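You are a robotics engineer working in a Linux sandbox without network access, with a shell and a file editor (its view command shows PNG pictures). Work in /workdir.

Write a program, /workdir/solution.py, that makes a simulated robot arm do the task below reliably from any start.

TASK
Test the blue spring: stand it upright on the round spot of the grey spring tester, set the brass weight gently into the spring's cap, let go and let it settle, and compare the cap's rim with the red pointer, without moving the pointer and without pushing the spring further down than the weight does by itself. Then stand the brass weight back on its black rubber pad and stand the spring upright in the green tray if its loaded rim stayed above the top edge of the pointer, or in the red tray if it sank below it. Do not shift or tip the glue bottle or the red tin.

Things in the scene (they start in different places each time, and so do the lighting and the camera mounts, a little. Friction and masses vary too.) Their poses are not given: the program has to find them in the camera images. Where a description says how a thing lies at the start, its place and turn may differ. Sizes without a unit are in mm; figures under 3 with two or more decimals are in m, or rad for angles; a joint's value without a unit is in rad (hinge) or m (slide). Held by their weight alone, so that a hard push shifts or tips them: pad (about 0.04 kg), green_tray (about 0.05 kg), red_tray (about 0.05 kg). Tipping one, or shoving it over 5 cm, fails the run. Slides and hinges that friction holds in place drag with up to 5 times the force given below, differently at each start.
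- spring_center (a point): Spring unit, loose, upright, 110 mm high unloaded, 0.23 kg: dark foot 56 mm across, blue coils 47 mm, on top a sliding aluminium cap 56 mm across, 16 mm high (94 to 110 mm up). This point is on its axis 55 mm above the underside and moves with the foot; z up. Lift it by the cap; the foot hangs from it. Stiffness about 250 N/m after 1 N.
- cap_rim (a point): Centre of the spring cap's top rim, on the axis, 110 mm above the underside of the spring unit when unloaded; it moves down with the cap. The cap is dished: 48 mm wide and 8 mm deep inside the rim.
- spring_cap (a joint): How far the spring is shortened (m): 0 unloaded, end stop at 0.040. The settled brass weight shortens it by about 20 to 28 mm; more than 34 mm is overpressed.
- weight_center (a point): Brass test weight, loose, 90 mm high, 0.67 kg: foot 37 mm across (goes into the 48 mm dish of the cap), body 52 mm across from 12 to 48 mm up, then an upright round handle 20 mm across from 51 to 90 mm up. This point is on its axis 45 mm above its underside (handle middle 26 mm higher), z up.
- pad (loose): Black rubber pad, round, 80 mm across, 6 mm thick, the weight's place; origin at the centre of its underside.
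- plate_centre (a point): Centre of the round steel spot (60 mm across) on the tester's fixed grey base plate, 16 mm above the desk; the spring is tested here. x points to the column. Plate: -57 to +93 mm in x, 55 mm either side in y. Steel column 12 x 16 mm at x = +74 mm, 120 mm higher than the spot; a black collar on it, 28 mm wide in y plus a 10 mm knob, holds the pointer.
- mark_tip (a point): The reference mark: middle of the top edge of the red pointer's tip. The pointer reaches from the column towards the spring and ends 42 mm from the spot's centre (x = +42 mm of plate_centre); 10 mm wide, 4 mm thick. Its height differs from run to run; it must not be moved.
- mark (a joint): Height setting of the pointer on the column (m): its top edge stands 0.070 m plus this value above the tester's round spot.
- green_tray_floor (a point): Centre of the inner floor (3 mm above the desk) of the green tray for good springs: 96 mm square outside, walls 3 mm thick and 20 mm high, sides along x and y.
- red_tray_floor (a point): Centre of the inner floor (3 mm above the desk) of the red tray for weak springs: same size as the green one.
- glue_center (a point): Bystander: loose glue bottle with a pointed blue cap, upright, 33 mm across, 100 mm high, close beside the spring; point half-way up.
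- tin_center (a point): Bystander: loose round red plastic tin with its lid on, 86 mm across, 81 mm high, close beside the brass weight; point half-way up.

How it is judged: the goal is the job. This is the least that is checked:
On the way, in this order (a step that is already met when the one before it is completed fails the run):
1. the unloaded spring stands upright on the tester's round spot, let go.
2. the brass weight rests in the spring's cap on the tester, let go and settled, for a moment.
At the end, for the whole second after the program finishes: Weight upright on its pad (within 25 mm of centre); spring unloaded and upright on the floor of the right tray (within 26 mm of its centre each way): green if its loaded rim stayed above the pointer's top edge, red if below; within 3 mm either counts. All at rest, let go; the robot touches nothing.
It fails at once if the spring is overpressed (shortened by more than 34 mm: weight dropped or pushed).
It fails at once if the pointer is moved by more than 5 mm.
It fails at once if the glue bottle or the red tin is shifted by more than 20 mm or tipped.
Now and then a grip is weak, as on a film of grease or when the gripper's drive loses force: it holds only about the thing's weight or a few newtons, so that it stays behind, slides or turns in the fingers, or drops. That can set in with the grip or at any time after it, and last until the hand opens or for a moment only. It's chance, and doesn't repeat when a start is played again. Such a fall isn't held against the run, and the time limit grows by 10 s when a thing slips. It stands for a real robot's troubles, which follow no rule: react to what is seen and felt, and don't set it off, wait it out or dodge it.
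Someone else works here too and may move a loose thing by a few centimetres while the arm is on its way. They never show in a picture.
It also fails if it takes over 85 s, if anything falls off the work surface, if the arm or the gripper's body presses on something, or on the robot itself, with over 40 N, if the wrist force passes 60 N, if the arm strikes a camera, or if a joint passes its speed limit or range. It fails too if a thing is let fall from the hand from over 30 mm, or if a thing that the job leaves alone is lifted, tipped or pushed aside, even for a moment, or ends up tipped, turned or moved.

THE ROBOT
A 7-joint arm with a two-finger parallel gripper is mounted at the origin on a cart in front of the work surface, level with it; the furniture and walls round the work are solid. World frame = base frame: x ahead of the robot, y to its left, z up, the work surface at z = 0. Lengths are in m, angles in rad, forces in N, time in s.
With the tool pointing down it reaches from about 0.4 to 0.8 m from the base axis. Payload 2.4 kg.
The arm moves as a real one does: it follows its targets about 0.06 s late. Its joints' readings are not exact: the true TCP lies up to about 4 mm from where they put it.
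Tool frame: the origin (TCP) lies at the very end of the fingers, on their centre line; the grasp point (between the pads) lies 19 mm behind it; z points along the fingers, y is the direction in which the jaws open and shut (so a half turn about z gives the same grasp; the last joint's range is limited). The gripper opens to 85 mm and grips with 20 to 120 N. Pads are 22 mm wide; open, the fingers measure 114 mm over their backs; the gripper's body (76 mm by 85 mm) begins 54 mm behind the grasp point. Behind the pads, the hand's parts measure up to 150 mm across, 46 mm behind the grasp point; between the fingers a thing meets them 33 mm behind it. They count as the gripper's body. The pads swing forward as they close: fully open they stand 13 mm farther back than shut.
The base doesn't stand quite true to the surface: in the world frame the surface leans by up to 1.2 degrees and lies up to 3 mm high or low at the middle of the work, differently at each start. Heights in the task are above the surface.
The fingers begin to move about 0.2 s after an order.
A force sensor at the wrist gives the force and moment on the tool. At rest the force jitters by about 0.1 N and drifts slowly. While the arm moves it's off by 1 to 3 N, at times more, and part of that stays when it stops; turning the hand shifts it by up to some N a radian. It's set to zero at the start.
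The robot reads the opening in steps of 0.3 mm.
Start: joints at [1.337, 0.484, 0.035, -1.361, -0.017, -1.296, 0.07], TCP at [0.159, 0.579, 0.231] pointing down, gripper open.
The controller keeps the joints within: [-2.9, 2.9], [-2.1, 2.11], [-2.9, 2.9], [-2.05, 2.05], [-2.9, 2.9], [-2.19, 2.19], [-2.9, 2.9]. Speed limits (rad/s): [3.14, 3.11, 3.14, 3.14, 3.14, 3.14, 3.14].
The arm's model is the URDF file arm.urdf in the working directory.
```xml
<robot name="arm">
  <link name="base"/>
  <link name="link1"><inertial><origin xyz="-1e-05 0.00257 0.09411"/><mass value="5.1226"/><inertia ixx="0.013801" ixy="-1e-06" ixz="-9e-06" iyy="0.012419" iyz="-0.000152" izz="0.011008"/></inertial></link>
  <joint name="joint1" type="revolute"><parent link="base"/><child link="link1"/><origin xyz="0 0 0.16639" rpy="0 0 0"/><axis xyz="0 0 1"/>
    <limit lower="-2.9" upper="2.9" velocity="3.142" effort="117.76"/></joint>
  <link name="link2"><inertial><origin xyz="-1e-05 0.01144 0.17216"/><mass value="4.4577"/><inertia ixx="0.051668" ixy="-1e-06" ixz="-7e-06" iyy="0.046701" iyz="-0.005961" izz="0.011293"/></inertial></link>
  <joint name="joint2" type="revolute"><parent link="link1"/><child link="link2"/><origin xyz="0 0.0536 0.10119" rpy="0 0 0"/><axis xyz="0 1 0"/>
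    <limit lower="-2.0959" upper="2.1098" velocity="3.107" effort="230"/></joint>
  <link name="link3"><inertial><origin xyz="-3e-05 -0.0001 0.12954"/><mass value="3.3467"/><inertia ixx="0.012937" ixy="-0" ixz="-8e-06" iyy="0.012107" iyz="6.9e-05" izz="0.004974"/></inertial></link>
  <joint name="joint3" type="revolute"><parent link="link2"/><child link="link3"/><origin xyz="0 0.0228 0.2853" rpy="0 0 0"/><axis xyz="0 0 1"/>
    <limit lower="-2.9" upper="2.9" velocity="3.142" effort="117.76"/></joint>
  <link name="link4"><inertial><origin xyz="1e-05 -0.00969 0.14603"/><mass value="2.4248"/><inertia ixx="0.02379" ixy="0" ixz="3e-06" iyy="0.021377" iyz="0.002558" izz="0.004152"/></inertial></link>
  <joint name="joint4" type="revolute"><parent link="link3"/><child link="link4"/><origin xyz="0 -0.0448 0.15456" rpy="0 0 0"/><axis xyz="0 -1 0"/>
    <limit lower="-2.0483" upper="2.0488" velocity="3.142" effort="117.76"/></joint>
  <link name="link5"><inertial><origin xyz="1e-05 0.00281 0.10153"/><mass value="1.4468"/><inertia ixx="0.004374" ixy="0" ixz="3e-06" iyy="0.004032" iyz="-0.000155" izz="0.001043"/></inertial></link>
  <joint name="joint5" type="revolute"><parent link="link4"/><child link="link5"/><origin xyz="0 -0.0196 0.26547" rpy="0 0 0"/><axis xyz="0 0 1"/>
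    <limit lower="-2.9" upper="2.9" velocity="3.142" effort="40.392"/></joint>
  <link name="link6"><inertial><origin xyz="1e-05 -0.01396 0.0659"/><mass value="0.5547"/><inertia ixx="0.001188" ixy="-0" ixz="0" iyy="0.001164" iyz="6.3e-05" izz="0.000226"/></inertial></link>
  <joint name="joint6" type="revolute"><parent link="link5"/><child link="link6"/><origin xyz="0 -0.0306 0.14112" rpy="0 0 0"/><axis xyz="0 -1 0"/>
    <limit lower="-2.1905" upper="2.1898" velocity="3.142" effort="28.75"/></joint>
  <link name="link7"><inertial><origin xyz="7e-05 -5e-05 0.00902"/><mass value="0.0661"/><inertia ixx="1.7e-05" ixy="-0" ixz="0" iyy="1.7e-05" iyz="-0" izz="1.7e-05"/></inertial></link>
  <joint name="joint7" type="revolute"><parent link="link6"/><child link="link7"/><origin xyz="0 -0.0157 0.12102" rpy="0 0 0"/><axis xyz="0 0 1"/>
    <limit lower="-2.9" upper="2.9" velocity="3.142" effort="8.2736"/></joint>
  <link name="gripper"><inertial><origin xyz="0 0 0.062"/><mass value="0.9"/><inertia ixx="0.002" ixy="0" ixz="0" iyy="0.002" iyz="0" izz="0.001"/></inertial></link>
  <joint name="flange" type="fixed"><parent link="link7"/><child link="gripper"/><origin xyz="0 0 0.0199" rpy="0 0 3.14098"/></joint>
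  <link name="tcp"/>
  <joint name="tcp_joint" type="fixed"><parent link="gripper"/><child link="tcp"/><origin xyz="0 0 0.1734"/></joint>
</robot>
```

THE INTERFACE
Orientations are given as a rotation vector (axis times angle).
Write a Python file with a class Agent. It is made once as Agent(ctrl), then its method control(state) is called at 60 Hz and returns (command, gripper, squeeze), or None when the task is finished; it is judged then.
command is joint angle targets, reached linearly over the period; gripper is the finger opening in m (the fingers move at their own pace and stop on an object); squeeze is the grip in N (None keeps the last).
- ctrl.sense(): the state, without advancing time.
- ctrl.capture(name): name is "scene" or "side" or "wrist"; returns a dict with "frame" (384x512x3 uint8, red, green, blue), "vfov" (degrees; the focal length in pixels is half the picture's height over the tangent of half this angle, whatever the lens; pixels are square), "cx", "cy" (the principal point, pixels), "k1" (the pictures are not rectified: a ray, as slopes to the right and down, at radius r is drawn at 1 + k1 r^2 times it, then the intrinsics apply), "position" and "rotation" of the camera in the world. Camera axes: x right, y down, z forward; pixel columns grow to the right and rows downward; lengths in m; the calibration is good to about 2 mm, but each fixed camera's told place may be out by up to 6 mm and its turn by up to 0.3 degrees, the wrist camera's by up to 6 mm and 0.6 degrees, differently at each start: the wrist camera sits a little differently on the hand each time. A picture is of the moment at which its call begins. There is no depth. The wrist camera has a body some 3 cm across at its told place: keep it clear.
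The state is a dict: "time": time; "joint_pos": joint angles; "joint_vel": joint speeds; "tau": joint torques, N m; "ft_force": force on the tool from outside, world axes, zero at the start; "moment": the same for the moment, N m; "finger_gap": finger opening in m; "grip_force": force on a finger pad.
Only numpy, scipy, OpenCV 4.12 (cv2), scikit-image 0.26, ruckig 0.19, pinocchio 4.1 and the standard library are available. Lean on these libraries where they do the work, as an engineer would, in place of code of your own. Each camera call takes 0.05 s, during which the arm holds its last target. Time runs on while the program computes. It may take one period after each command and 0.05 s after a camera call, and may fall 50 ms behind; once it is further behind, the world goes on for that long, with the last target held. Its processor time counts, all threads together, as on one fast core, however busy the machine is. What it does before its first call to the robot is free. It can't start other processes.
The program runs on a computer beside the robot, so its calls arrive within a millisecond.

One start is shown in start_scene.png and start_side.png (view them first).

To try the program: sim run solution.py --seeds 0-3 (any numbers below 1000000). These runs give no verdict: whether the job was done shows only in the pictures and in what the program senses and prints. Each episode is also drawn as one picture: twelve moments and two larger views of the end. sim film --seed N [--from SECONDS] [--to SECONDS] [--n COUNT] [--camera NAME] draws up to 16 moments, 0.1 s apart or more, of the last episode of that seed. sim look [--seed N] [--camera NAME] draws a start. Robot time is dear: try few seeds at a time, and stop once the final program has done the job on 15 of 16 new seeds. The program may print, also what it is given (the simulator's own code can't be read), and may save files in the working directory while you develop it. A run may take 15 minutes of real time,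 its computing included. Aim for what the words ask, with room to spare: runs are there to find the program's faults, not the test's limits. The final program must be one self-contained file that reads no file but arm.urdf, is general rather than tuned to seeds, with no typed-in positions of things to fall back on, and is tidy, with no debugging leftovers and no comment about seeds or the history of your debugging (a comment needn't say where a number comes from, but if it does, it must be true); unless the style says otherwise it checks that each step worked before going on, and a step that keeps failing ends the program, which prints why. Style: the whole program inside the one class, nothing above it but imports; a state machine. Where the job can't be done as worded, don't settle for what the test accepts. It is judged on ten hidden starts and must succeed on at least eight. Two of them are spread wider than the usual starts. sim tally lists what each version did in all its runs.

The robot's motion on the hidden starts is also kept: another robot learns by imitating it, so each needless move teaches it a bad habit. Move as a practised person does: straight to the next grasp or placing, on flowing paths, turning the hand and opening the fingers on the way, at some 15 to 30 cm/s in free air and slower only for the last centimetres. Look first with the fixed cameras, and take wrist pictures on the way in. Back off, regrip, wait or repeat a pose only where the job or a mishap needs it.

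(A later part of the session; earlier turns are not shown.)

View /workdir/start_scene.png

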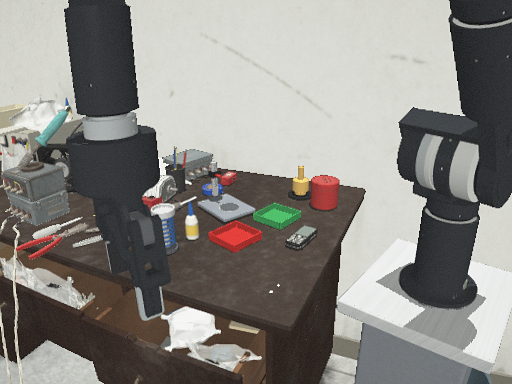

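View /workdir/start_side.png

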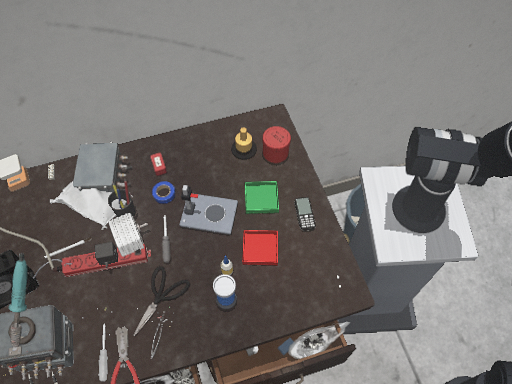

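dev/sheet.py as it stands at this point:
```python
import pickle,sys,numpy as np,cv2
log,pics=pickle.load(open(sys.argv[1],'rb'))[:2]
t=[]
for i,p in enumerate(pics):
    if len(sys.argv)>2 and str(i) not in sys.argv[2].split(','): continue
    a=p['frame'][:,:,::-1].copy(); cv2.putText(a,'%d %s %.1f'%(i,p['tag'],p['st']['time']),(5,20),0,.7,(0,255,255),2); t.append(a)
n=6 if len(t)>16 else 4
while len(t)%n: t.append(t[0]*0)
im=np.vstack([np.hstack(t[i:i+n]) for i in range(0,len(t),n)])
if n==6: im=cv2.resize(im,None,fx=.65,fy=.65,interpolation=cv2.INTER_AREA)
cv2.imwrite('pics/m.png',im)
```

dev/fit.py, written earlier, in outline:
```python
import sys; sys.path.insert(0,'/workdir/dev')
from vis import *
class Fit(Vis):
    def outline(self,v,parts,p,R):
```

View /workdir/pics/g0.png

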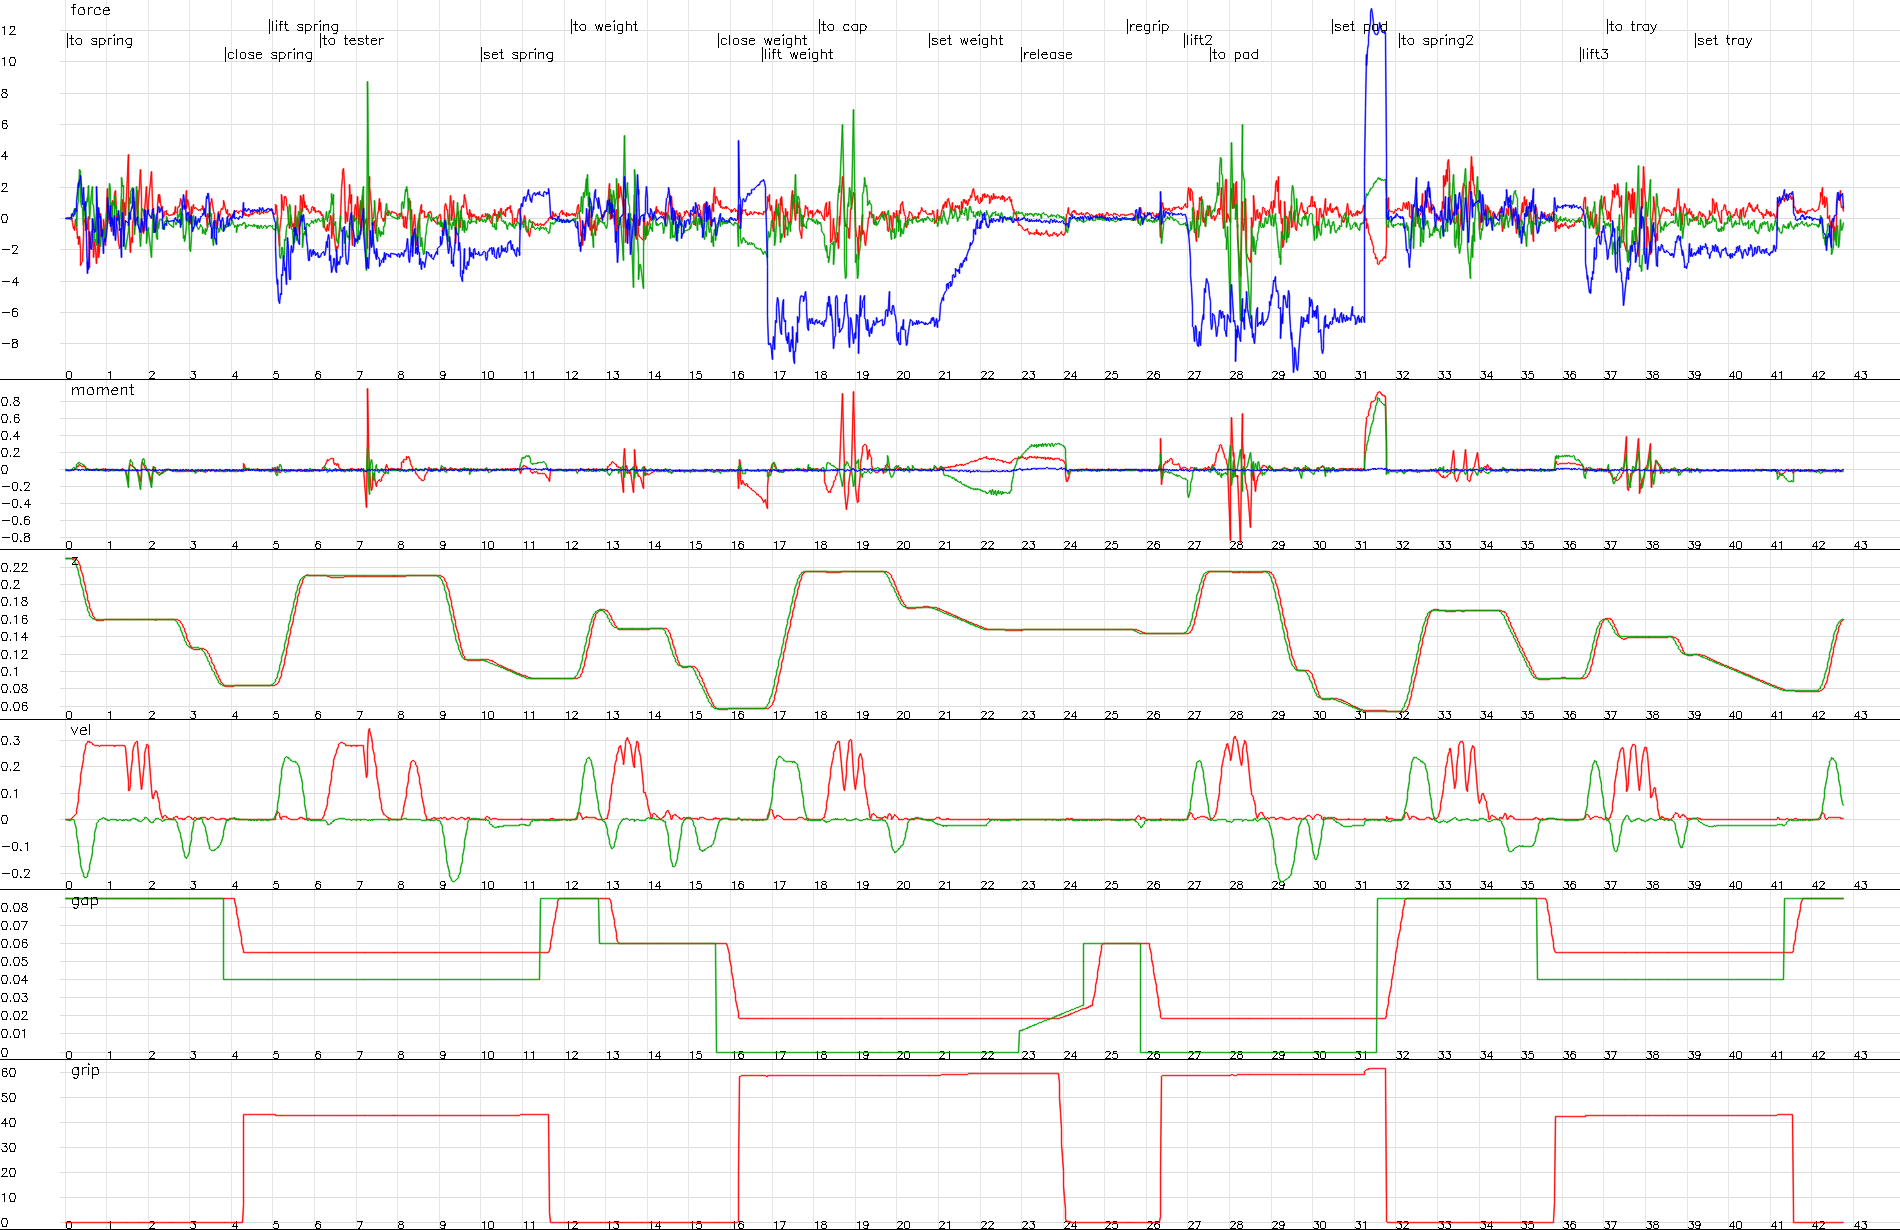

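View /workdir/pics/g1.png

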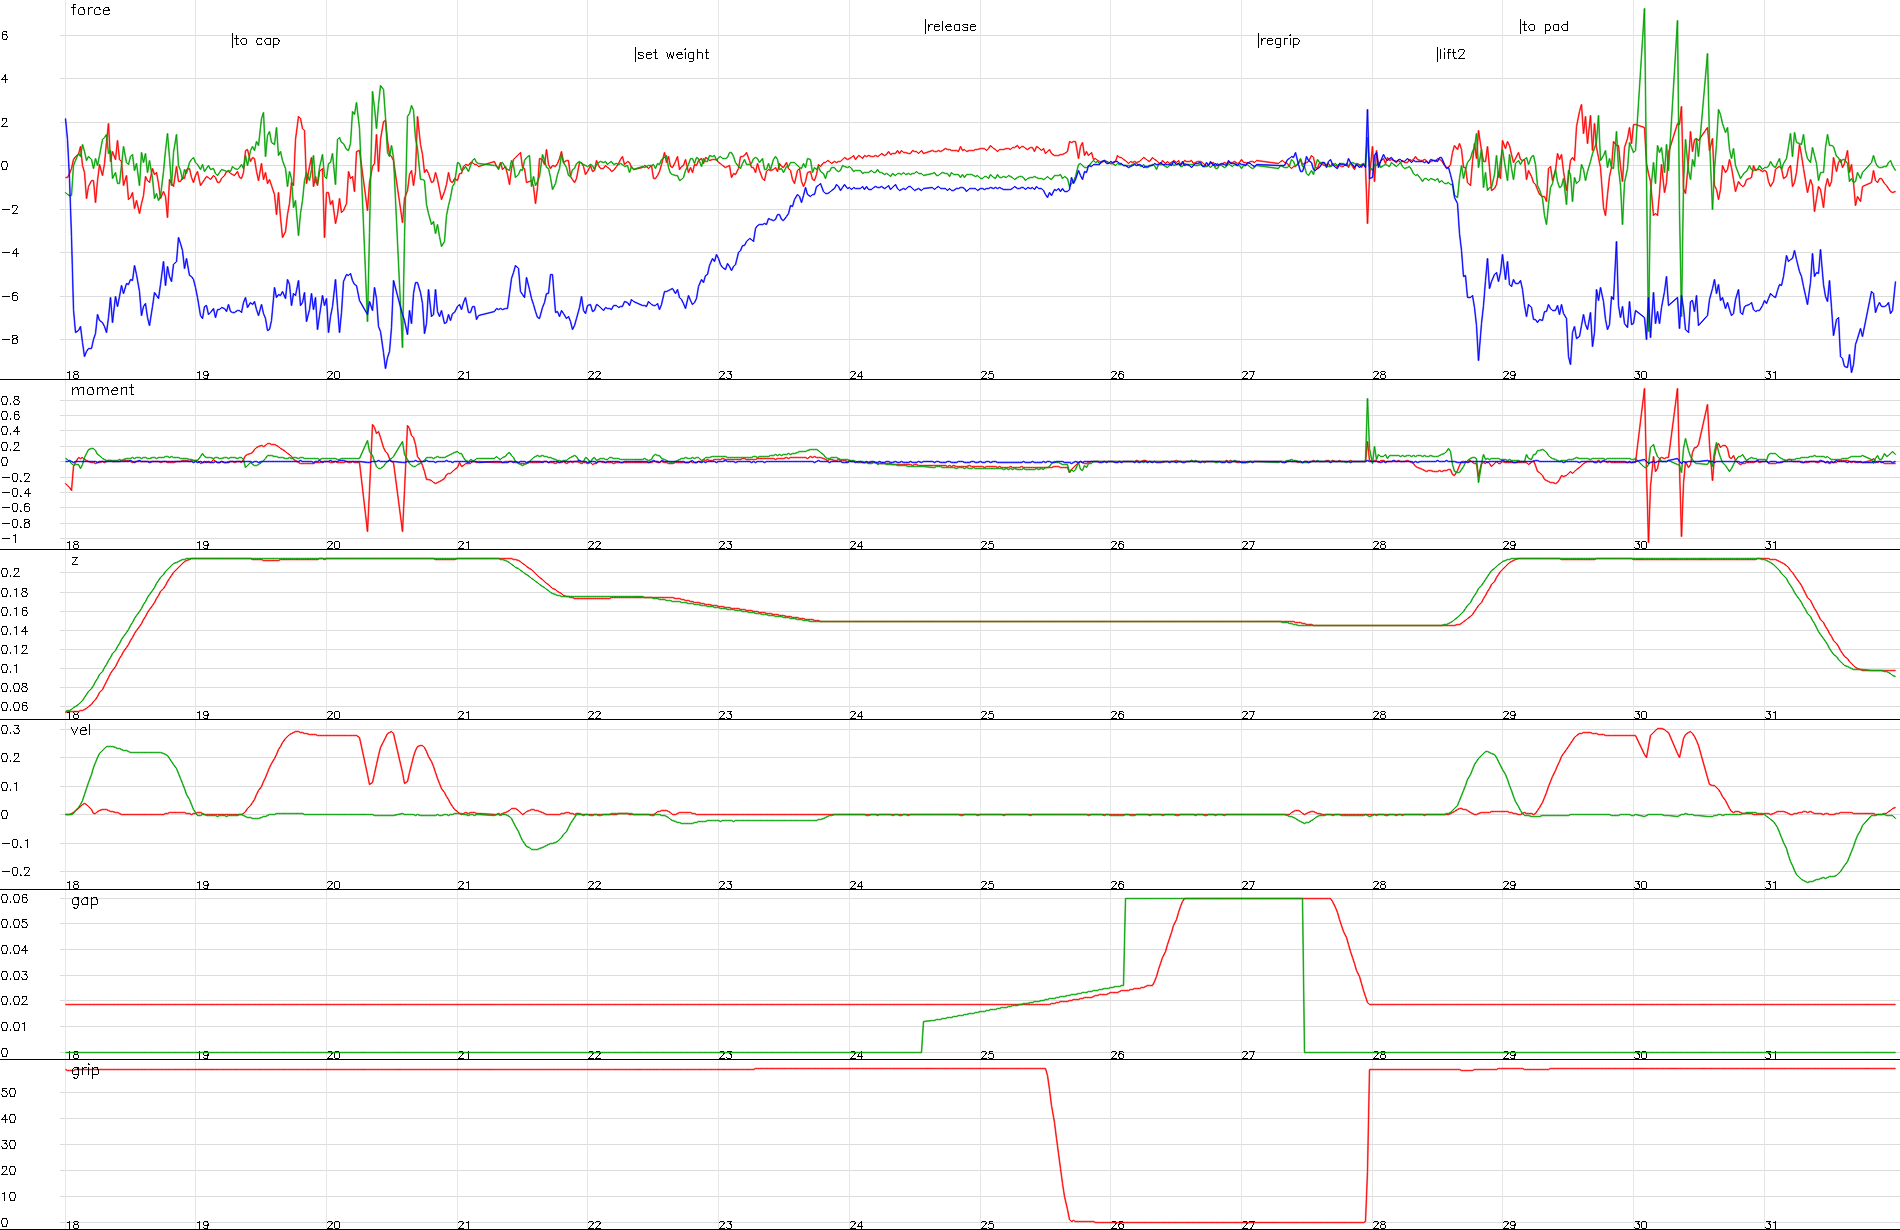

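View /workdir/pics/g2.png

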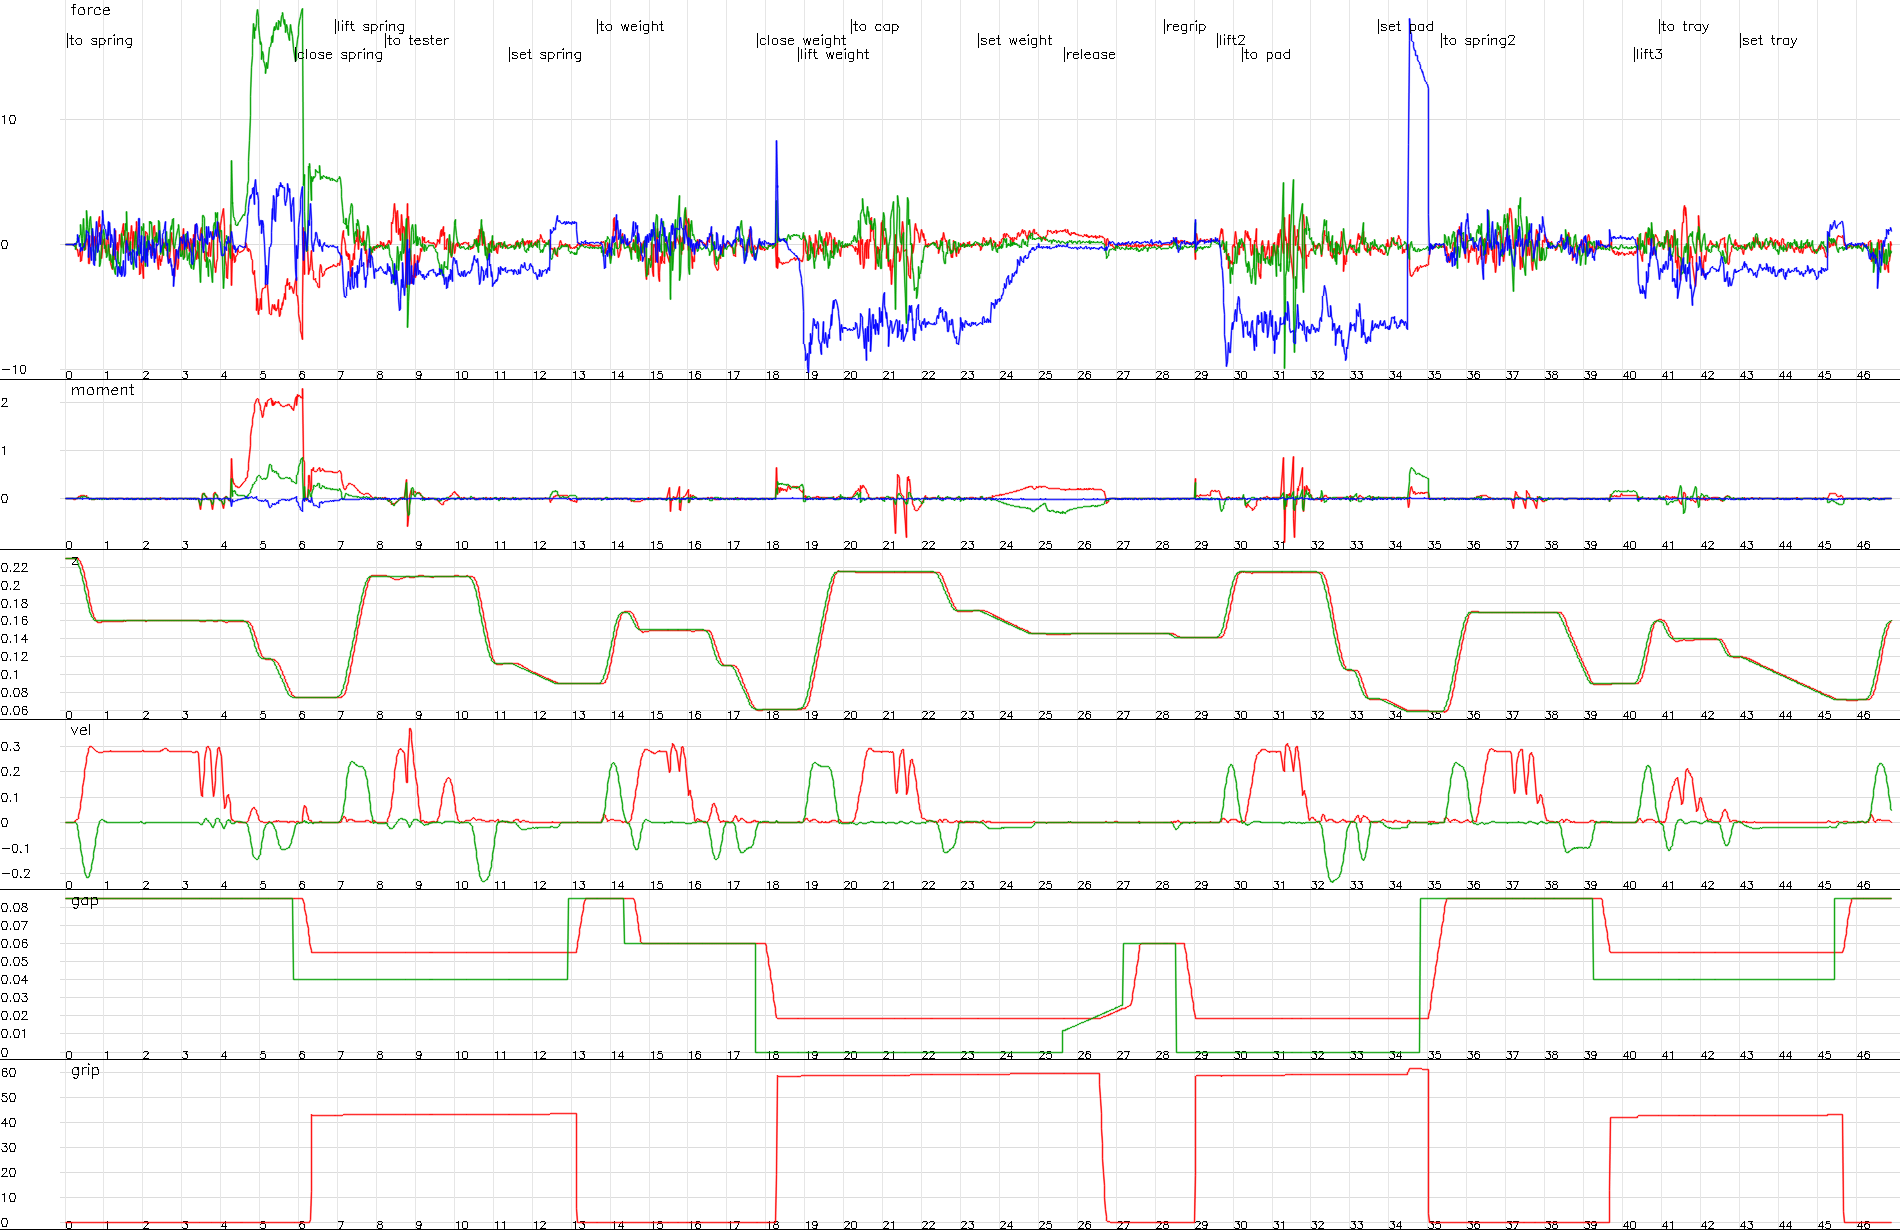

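```bash
cd /workdir; sim film --seed 2 --from 4 --to 7 --n 4 --camera side; python dev/sheet.py data/p2.pkl 4,5,6,7,8,9,10,11,13,14,15,30,33,34,35,44; cat > dev/ortho.py <<'E'
import sys; sys.path.insert(0,'/workdir/dev')
from fit import *
import pickle
F=Fit();t=[]
for i in range(6):
    d=pickle.load(open(f'data/s{i}.pkl','rb'));v=F.view(d['side'])
    x,y=np.meshgrid(np.arange(1.0,.1,-.0015),np.arange(-.6,.6,.0015))
    g=F.project(v,np.stack([x,y,0*x],-1)).astype(np.float32);o=cv2.remap(d['side']['frame'][:,:,::-1].copy(),g[...,0],g[...,1],1)
    for a in range(0,800,1):
        if a%200==0: o[int(a/3*2)::400]=o[int(a/3*2)::400]
    for a in np.arange(0,1.2,.1): o[min(799,int(a/.0015))]=(0,200,200)
    for a in np.arange(0,.9,.1): o[:,int(a/.0015)]=(0,200,200)
    t.append(o)
cv2.imwrite('pics/m2.png',np.vstack([np.hstack(t[:3]),np.hstack(t[3:])]))
E
python dev/ortho.py; ls -t pics | head -3
```

View /workdir/pics/m.png

View /workdir/pics/m2.png

```text
picture: /workdir/pics/part_0_2.png
m2.png
m.png
part_0_2.png
```

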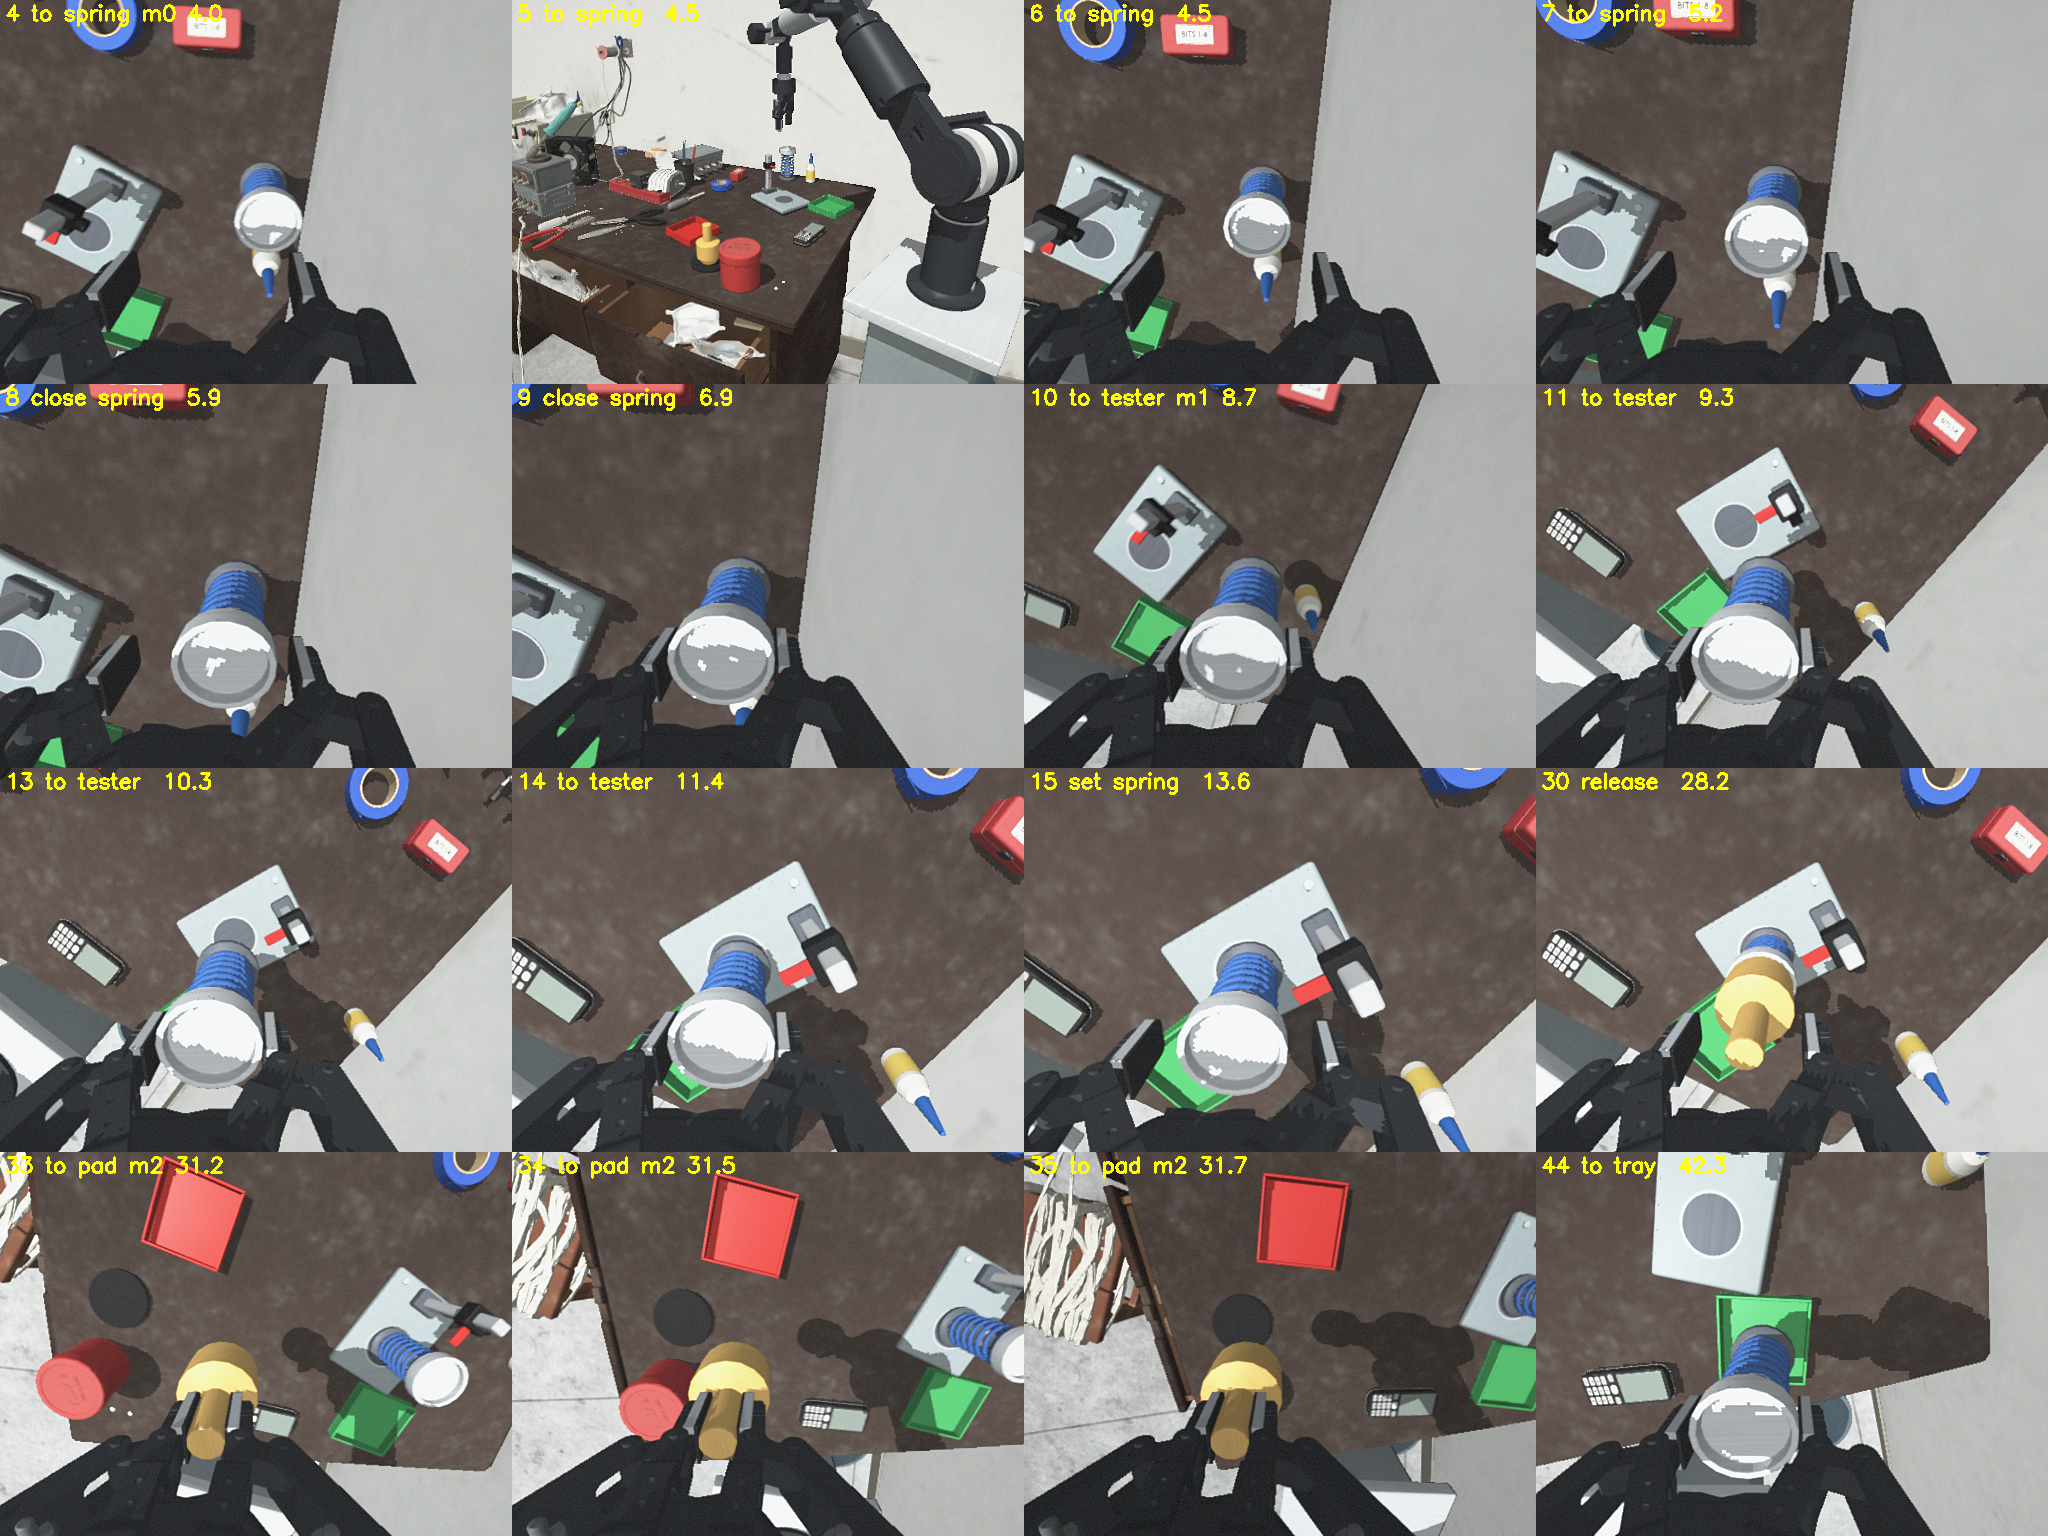

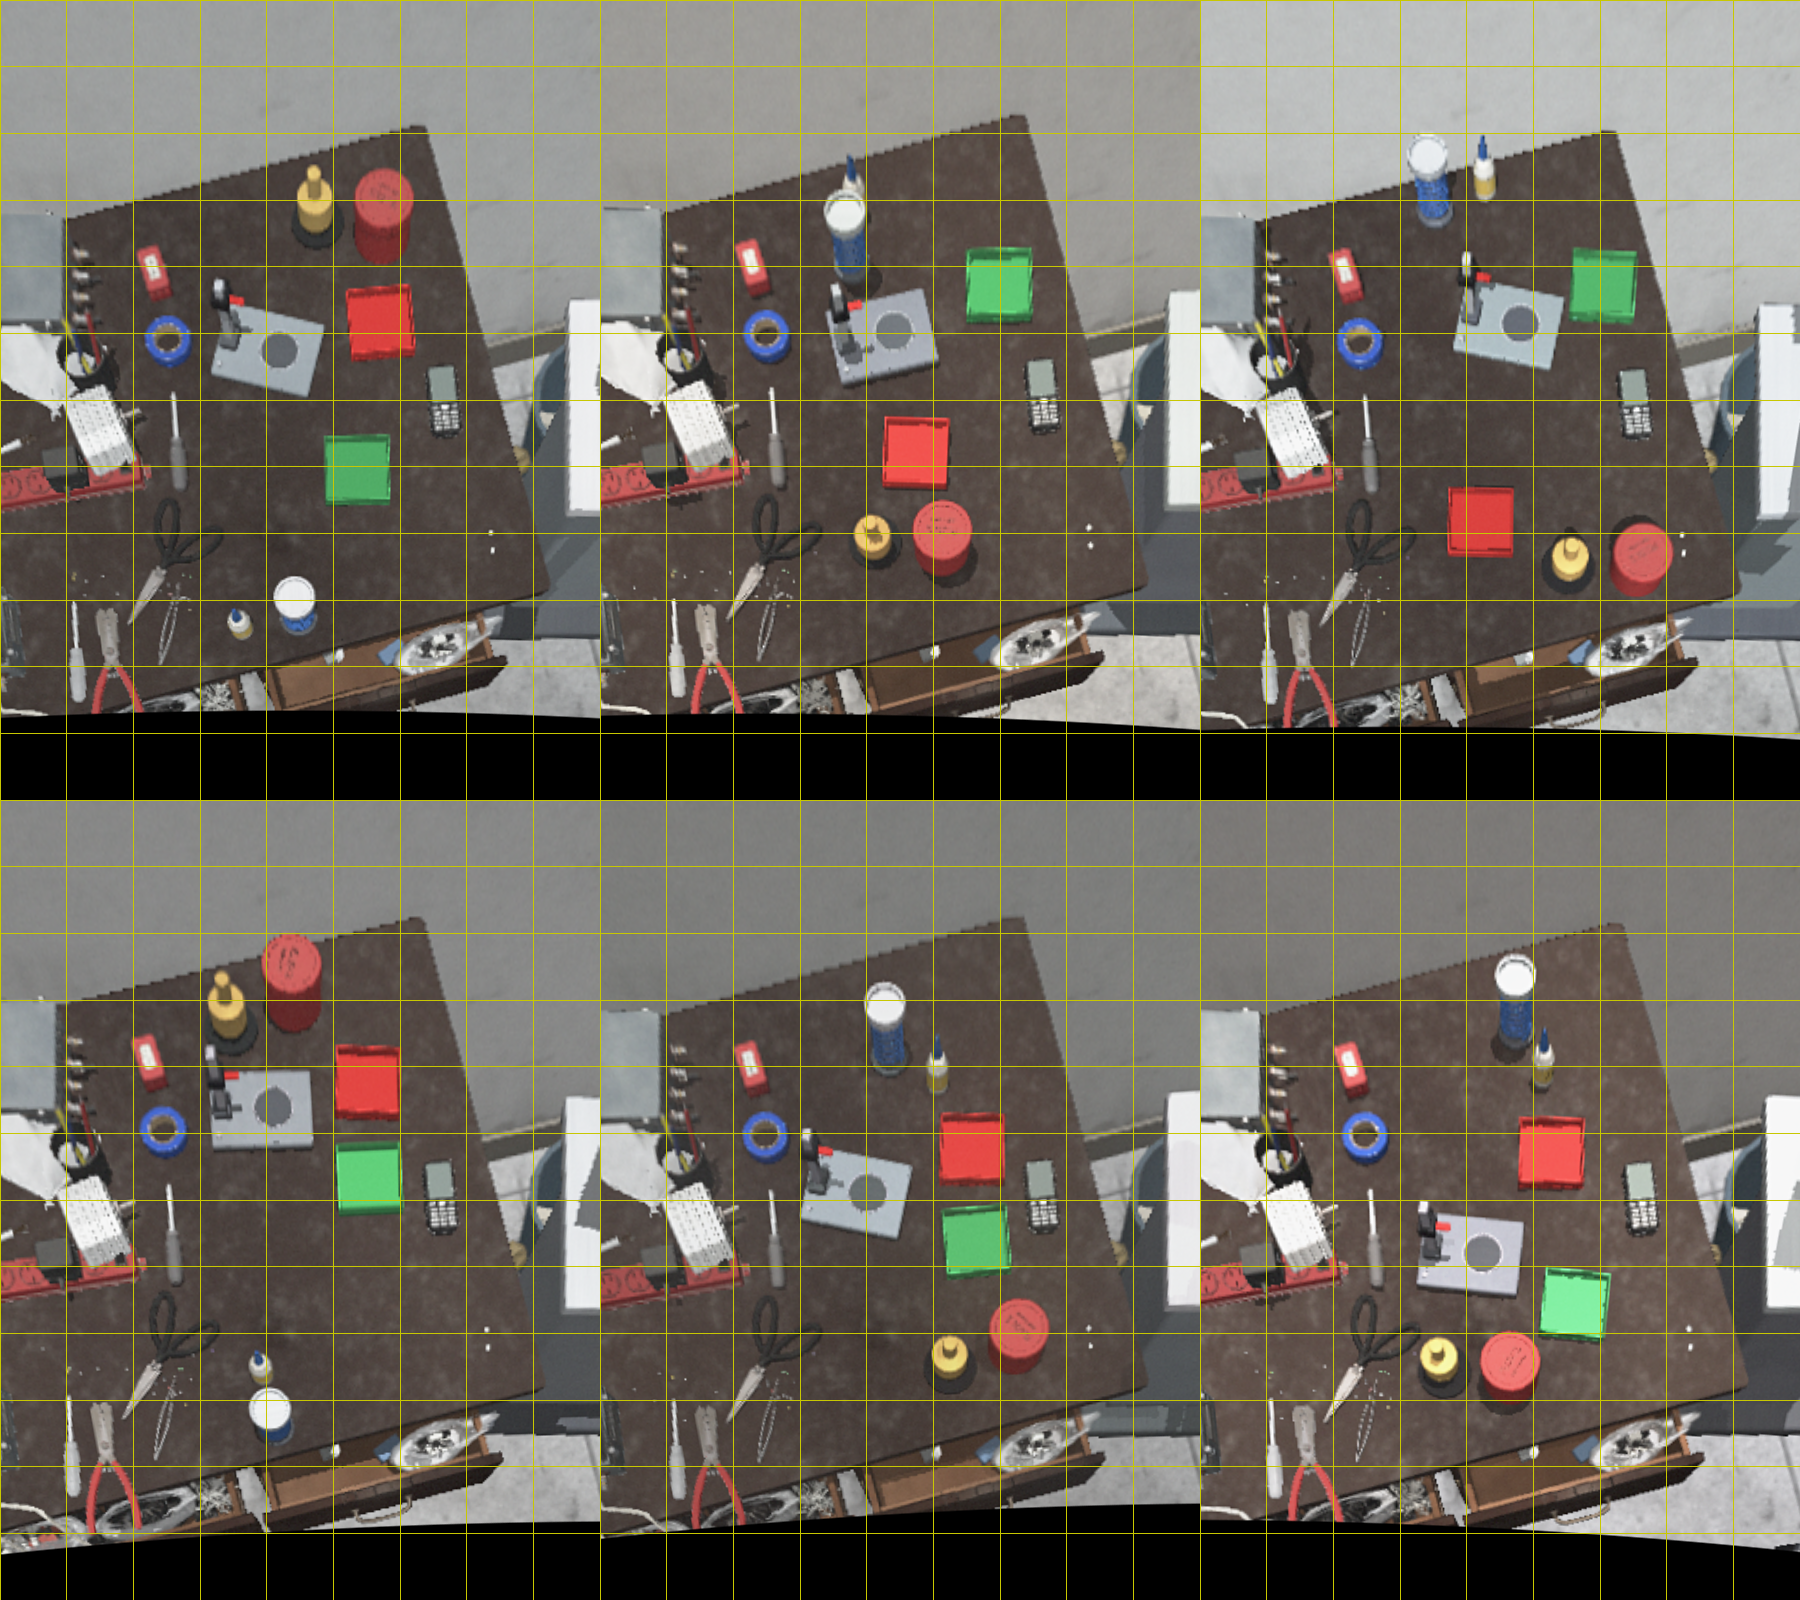

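View /workdir/pics/part_0_2.png

```bash
cd /workdir; python - <<'E'
import pickle,numpy as np,cv2
np.set_printoptions(precision=4,suppress=True,linewidth=200)
log,pics=pickle.load(open('data/p2.pkl','rb'))
for l in log:
    if 4.0<l['time']<7.8 and round(l['time']*60)%8==0: print('%.2f'%l['time'],l['tcp'],l['cmd'],l['ft_force'].round(1),l['moment'].round(2),'%.3f'%l['finger_gap'])
log,pics=pickle.load(open('data/p0.pkl','rb'))
a=[cv2.resize(pics[i]['frame'][y:y+128,x:x+128,::-1],None,fx=7,fy=7,interpolation=cv2.INTER_CUBIC) for i,x,y in ((31,180,70),(5,70,110))]
cv2.imwrite('pics/m.png',np.hstack(a))
E
```

View /workdir/pics/m.png

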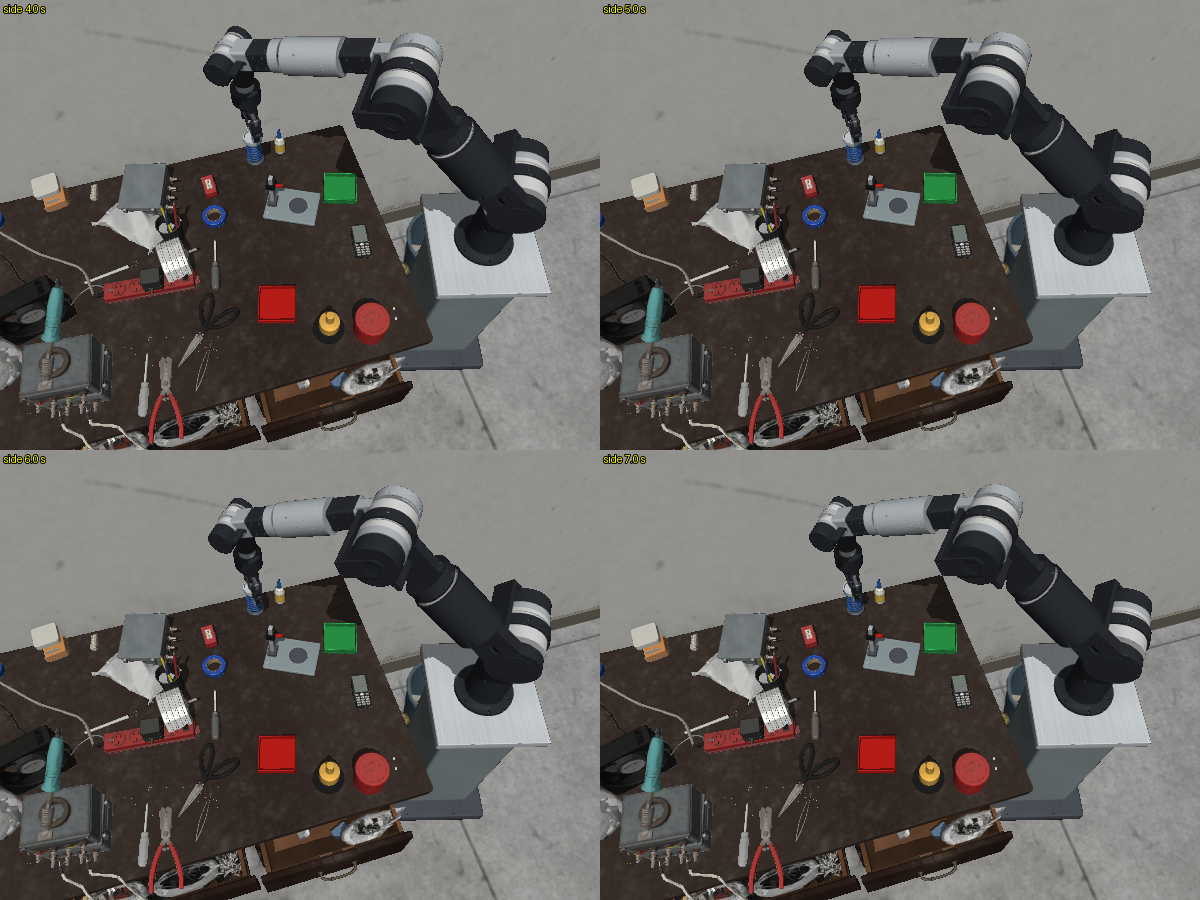

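```text
4.01 [ 0.6345 -0.2621  0.1608] [ 0.6418 -0.276   0.16    0.3411] [ 2.1  1.1 -0.9] [-0.03 -0.04 -0.01] 0.085
4.12 [ 0.6419 -0.2774  0.1586] [ 0.6463 -0.2839  0.16    0.3322] [-1.3  0.3 -0.3] [0.05 0.04 0.  ] 0.085
4.28 [ 0.6483 -0.2878  0.1593] [ 0.649  -0.2886  0.16    0.3269] [-3.2  6.7  1. ] [ 0.84  0.42 -0.15] 0.085
4.39 [ 0.649  -0.2874  0.159 ] [ 0.649  -0.2886  0.16    0.3269] [-1.   1.6 -0.6] [ 0.26  0.11 -0.04] 0.085
4.41 [ 0.6491 -0.2873  0.1591] [ 0.649  -0.2886  0.16    0.3269] [-0.9  1.5 -0.4] [ 0.25  0.09 -0.03] 0.085
4.67 [ 0.6492 -0.2875  0.1598] [ 0.6474 -0.2898  0.1579  0.3269] [-0.5  4.1  1.7] [0.46 0.07 0.01] 0.085
4.79 [ 0.6469 -0.2882  0.1552] [ 0.6413 -0.2944  0.1455  0.3269] [-1.2 14.1  4. ] [1.47 0.22 0.04] 0.085
4.81 [ 0.6461 -0.2883  0.1535] [ 0.6404 -0.295   0.143   0.3269] [-1.3 15.1  4. ] [1.54 0.25 0.03] 0.085
4.92 [ 0.6399 -0.2895  0.1378] [ 0.6378 -0.2969  0.1261  0.3269] [-5.3 18.2  4. ] [2.07 0.43 0.  ] 0.085
5.08 [ 0.6381 -0.2895  0.1198] [ 0.6378 -0.2969  0.1177  0.3269] [-3.5 15.4  1.9] [ 1.69  0.39 -0.03] 0.085
5.19 [ 0.638  -0.2894  0.1169] [ 0.6378 -0.2969  0.1176  0.3269] [-3.3 14.  -3.2] [ 2.05  0.47 -0.04] 0.085
5.33 [ 0.6379 -0.2894  0.1166] [ 0.6373 -0.2969  0.1163  0.3269] [-4.8 16.6  2.9] [ 1.95  0.57 -0.12] 0.085
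5.47 [ 0.6385 -0.2893  0.1122] [ 0.6372 -0.2969  0.1038  0.3269] [-4.4 17.2  3.9] [ 2.01  0.52 -0.09] 0.085
5.59 [ 0.6389 -0.2891  0.101 ] [ 0.6372 -0.2969  0.0921  0.3269] [-4.9 18.5  4.5] [ 1.92  0.42 -0.02] 0.085
5.61 [ 0.6389 -0.289   0.0993] [ 0.6372 -0.2969  0.0904  0.3269] [-4.4 17.9  4.6] [ 1.92  0.42 -0.02] 0.085
5.72 [ 0.6386 -0.2889  0.087 ] [ 0.6372 -0.2969  0.0792  0.3269] [-3.3 17.   4.8] [ 1.95  0.44 -0.03] 0.085
5.99 [ 0.6378 -0.2887  0.074 ] [ 0.6372 -0.2969  0.0746  0.3269] [-4.9 16.7  0.4] [ 2.12  0.6  -0.1 ] 0.085
6.01 [ 0.6377 -0.2888  0.074 ] [ 0.6372 -0.2969  0.0746  0.3269] [-5.5 17.3  1.3] [ 2.14  0.65 -0.14] 0.085
6.12 [ 0.638  -0.2894  0.0738] [ 0.6372 -0.2969  0.0746  0.3269] [ 1.3  4.7 -1.2] [ 0.81 -0.02  0.01] 0.083
6.28 [ 0.637  -0.2957  0.0742] [ 0.6372 -0.2969  0.0746  0.3269] [-2.   6.1  1.5] [ 0.48  0.15 -0.05] 0.063
6.39 [ 0.6369 -0.2961  0.0741] [ 0.6372 -0.2969  0.0746  0.3269] [-2.8  5.2 -0.2] [ 0.59  0.27 -0.13] 0.055
6.41 [ 0.6369 -0.2961  0.0742] [ 0.6372 -0.2969  0.0746  0.3269] [-2.8  5.3  0.3] [ 0.58  0.27 -0.13] 0.055
6.53 [ 0.6369 -0.2961  0.0742] [ 0.6372 -0.2969  0.0746  0.3269] [-3.4  5.7 -0.1] [ 0.62  0.32 -0.18] 0.055
6.67 [ 0.6371 -0.296   0.0742] [ 0.6372 -0.2969  0.0746  0.3269] [-2.1  5.5 -0. ] [ 0.57  0.24 -0.05] 0.055
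6.79 [ 0.6371 -0.296   0.0742] [ 0.6372 -0.2969  0.0746  0.3269] [-1.8  5.3 -0.2] [ 0.57  0.21 -0.06] 0.055
6.81 [ 0.6371 -0.296   0.0742] [ 0.6372 -0.2969  0.0746  0.3269] [-1.8  5.1 -0.1] [ 0.56  0.2  -0.04] 0.055
7.08 [ 0.6371 -0.296   0.0745] [ 0.6372 -0.2969  0.0777  0.3269] [-1.2  5.2 -0.9] [ 0.57  0.18 -0.01] 0.055
7.19 [ 0.6353 -0.2962  0.0794] [ 0.6372 -0.2969  0.0928  0.3269] [-0.1  1.6 -4.3] [ 0.19  0.08 -0.01] 0.055
7.21 [ 0.635  -0.2963  0.0813] [ 0.6372 -0.2969  0.0959  0.3269] [-0.4  2.1 -4.1] [ 0.19  0.1  -0.02] 0.055
7.33 [ 0.6354 -0.2967  0.1034] [ 0.6372 -0.2969  0.121   0.3269] [-2.3  2.5 -3.6] [ 0.31  0.07 -0.02] 0.055
7.47 [ 0.6365 -0.2973  0.1388] [ 0.6372 -0.2969  0.154   0.3269] [ 0.2  0.6 -2.2] [ 0.22  0.04 -0.01] 0.055
7.59 [ 0.6365 -0.2977  0.1647] [ 0.6372 -0.2969  0.1796  0.3269] [ 0.5  0.2 -1.1] [ 0.12  0.02 -0.  ] 0.055
7.61 [ 0.6365 -0.2978  0.1684] [ 0.6372 -0.2969  0.1831  0.3269] [ 0.4  0.1 -0.3] [ 0.12  0.03 -0.02] 0.055
7.72 [ 0.6367 -0.2982  0.1932] [ 0.6372 -0.2969  0.2028  0.3269] [-0.7 -0.5 -3.5] [ 0.1   0.03 -0.  ] 0.055
```

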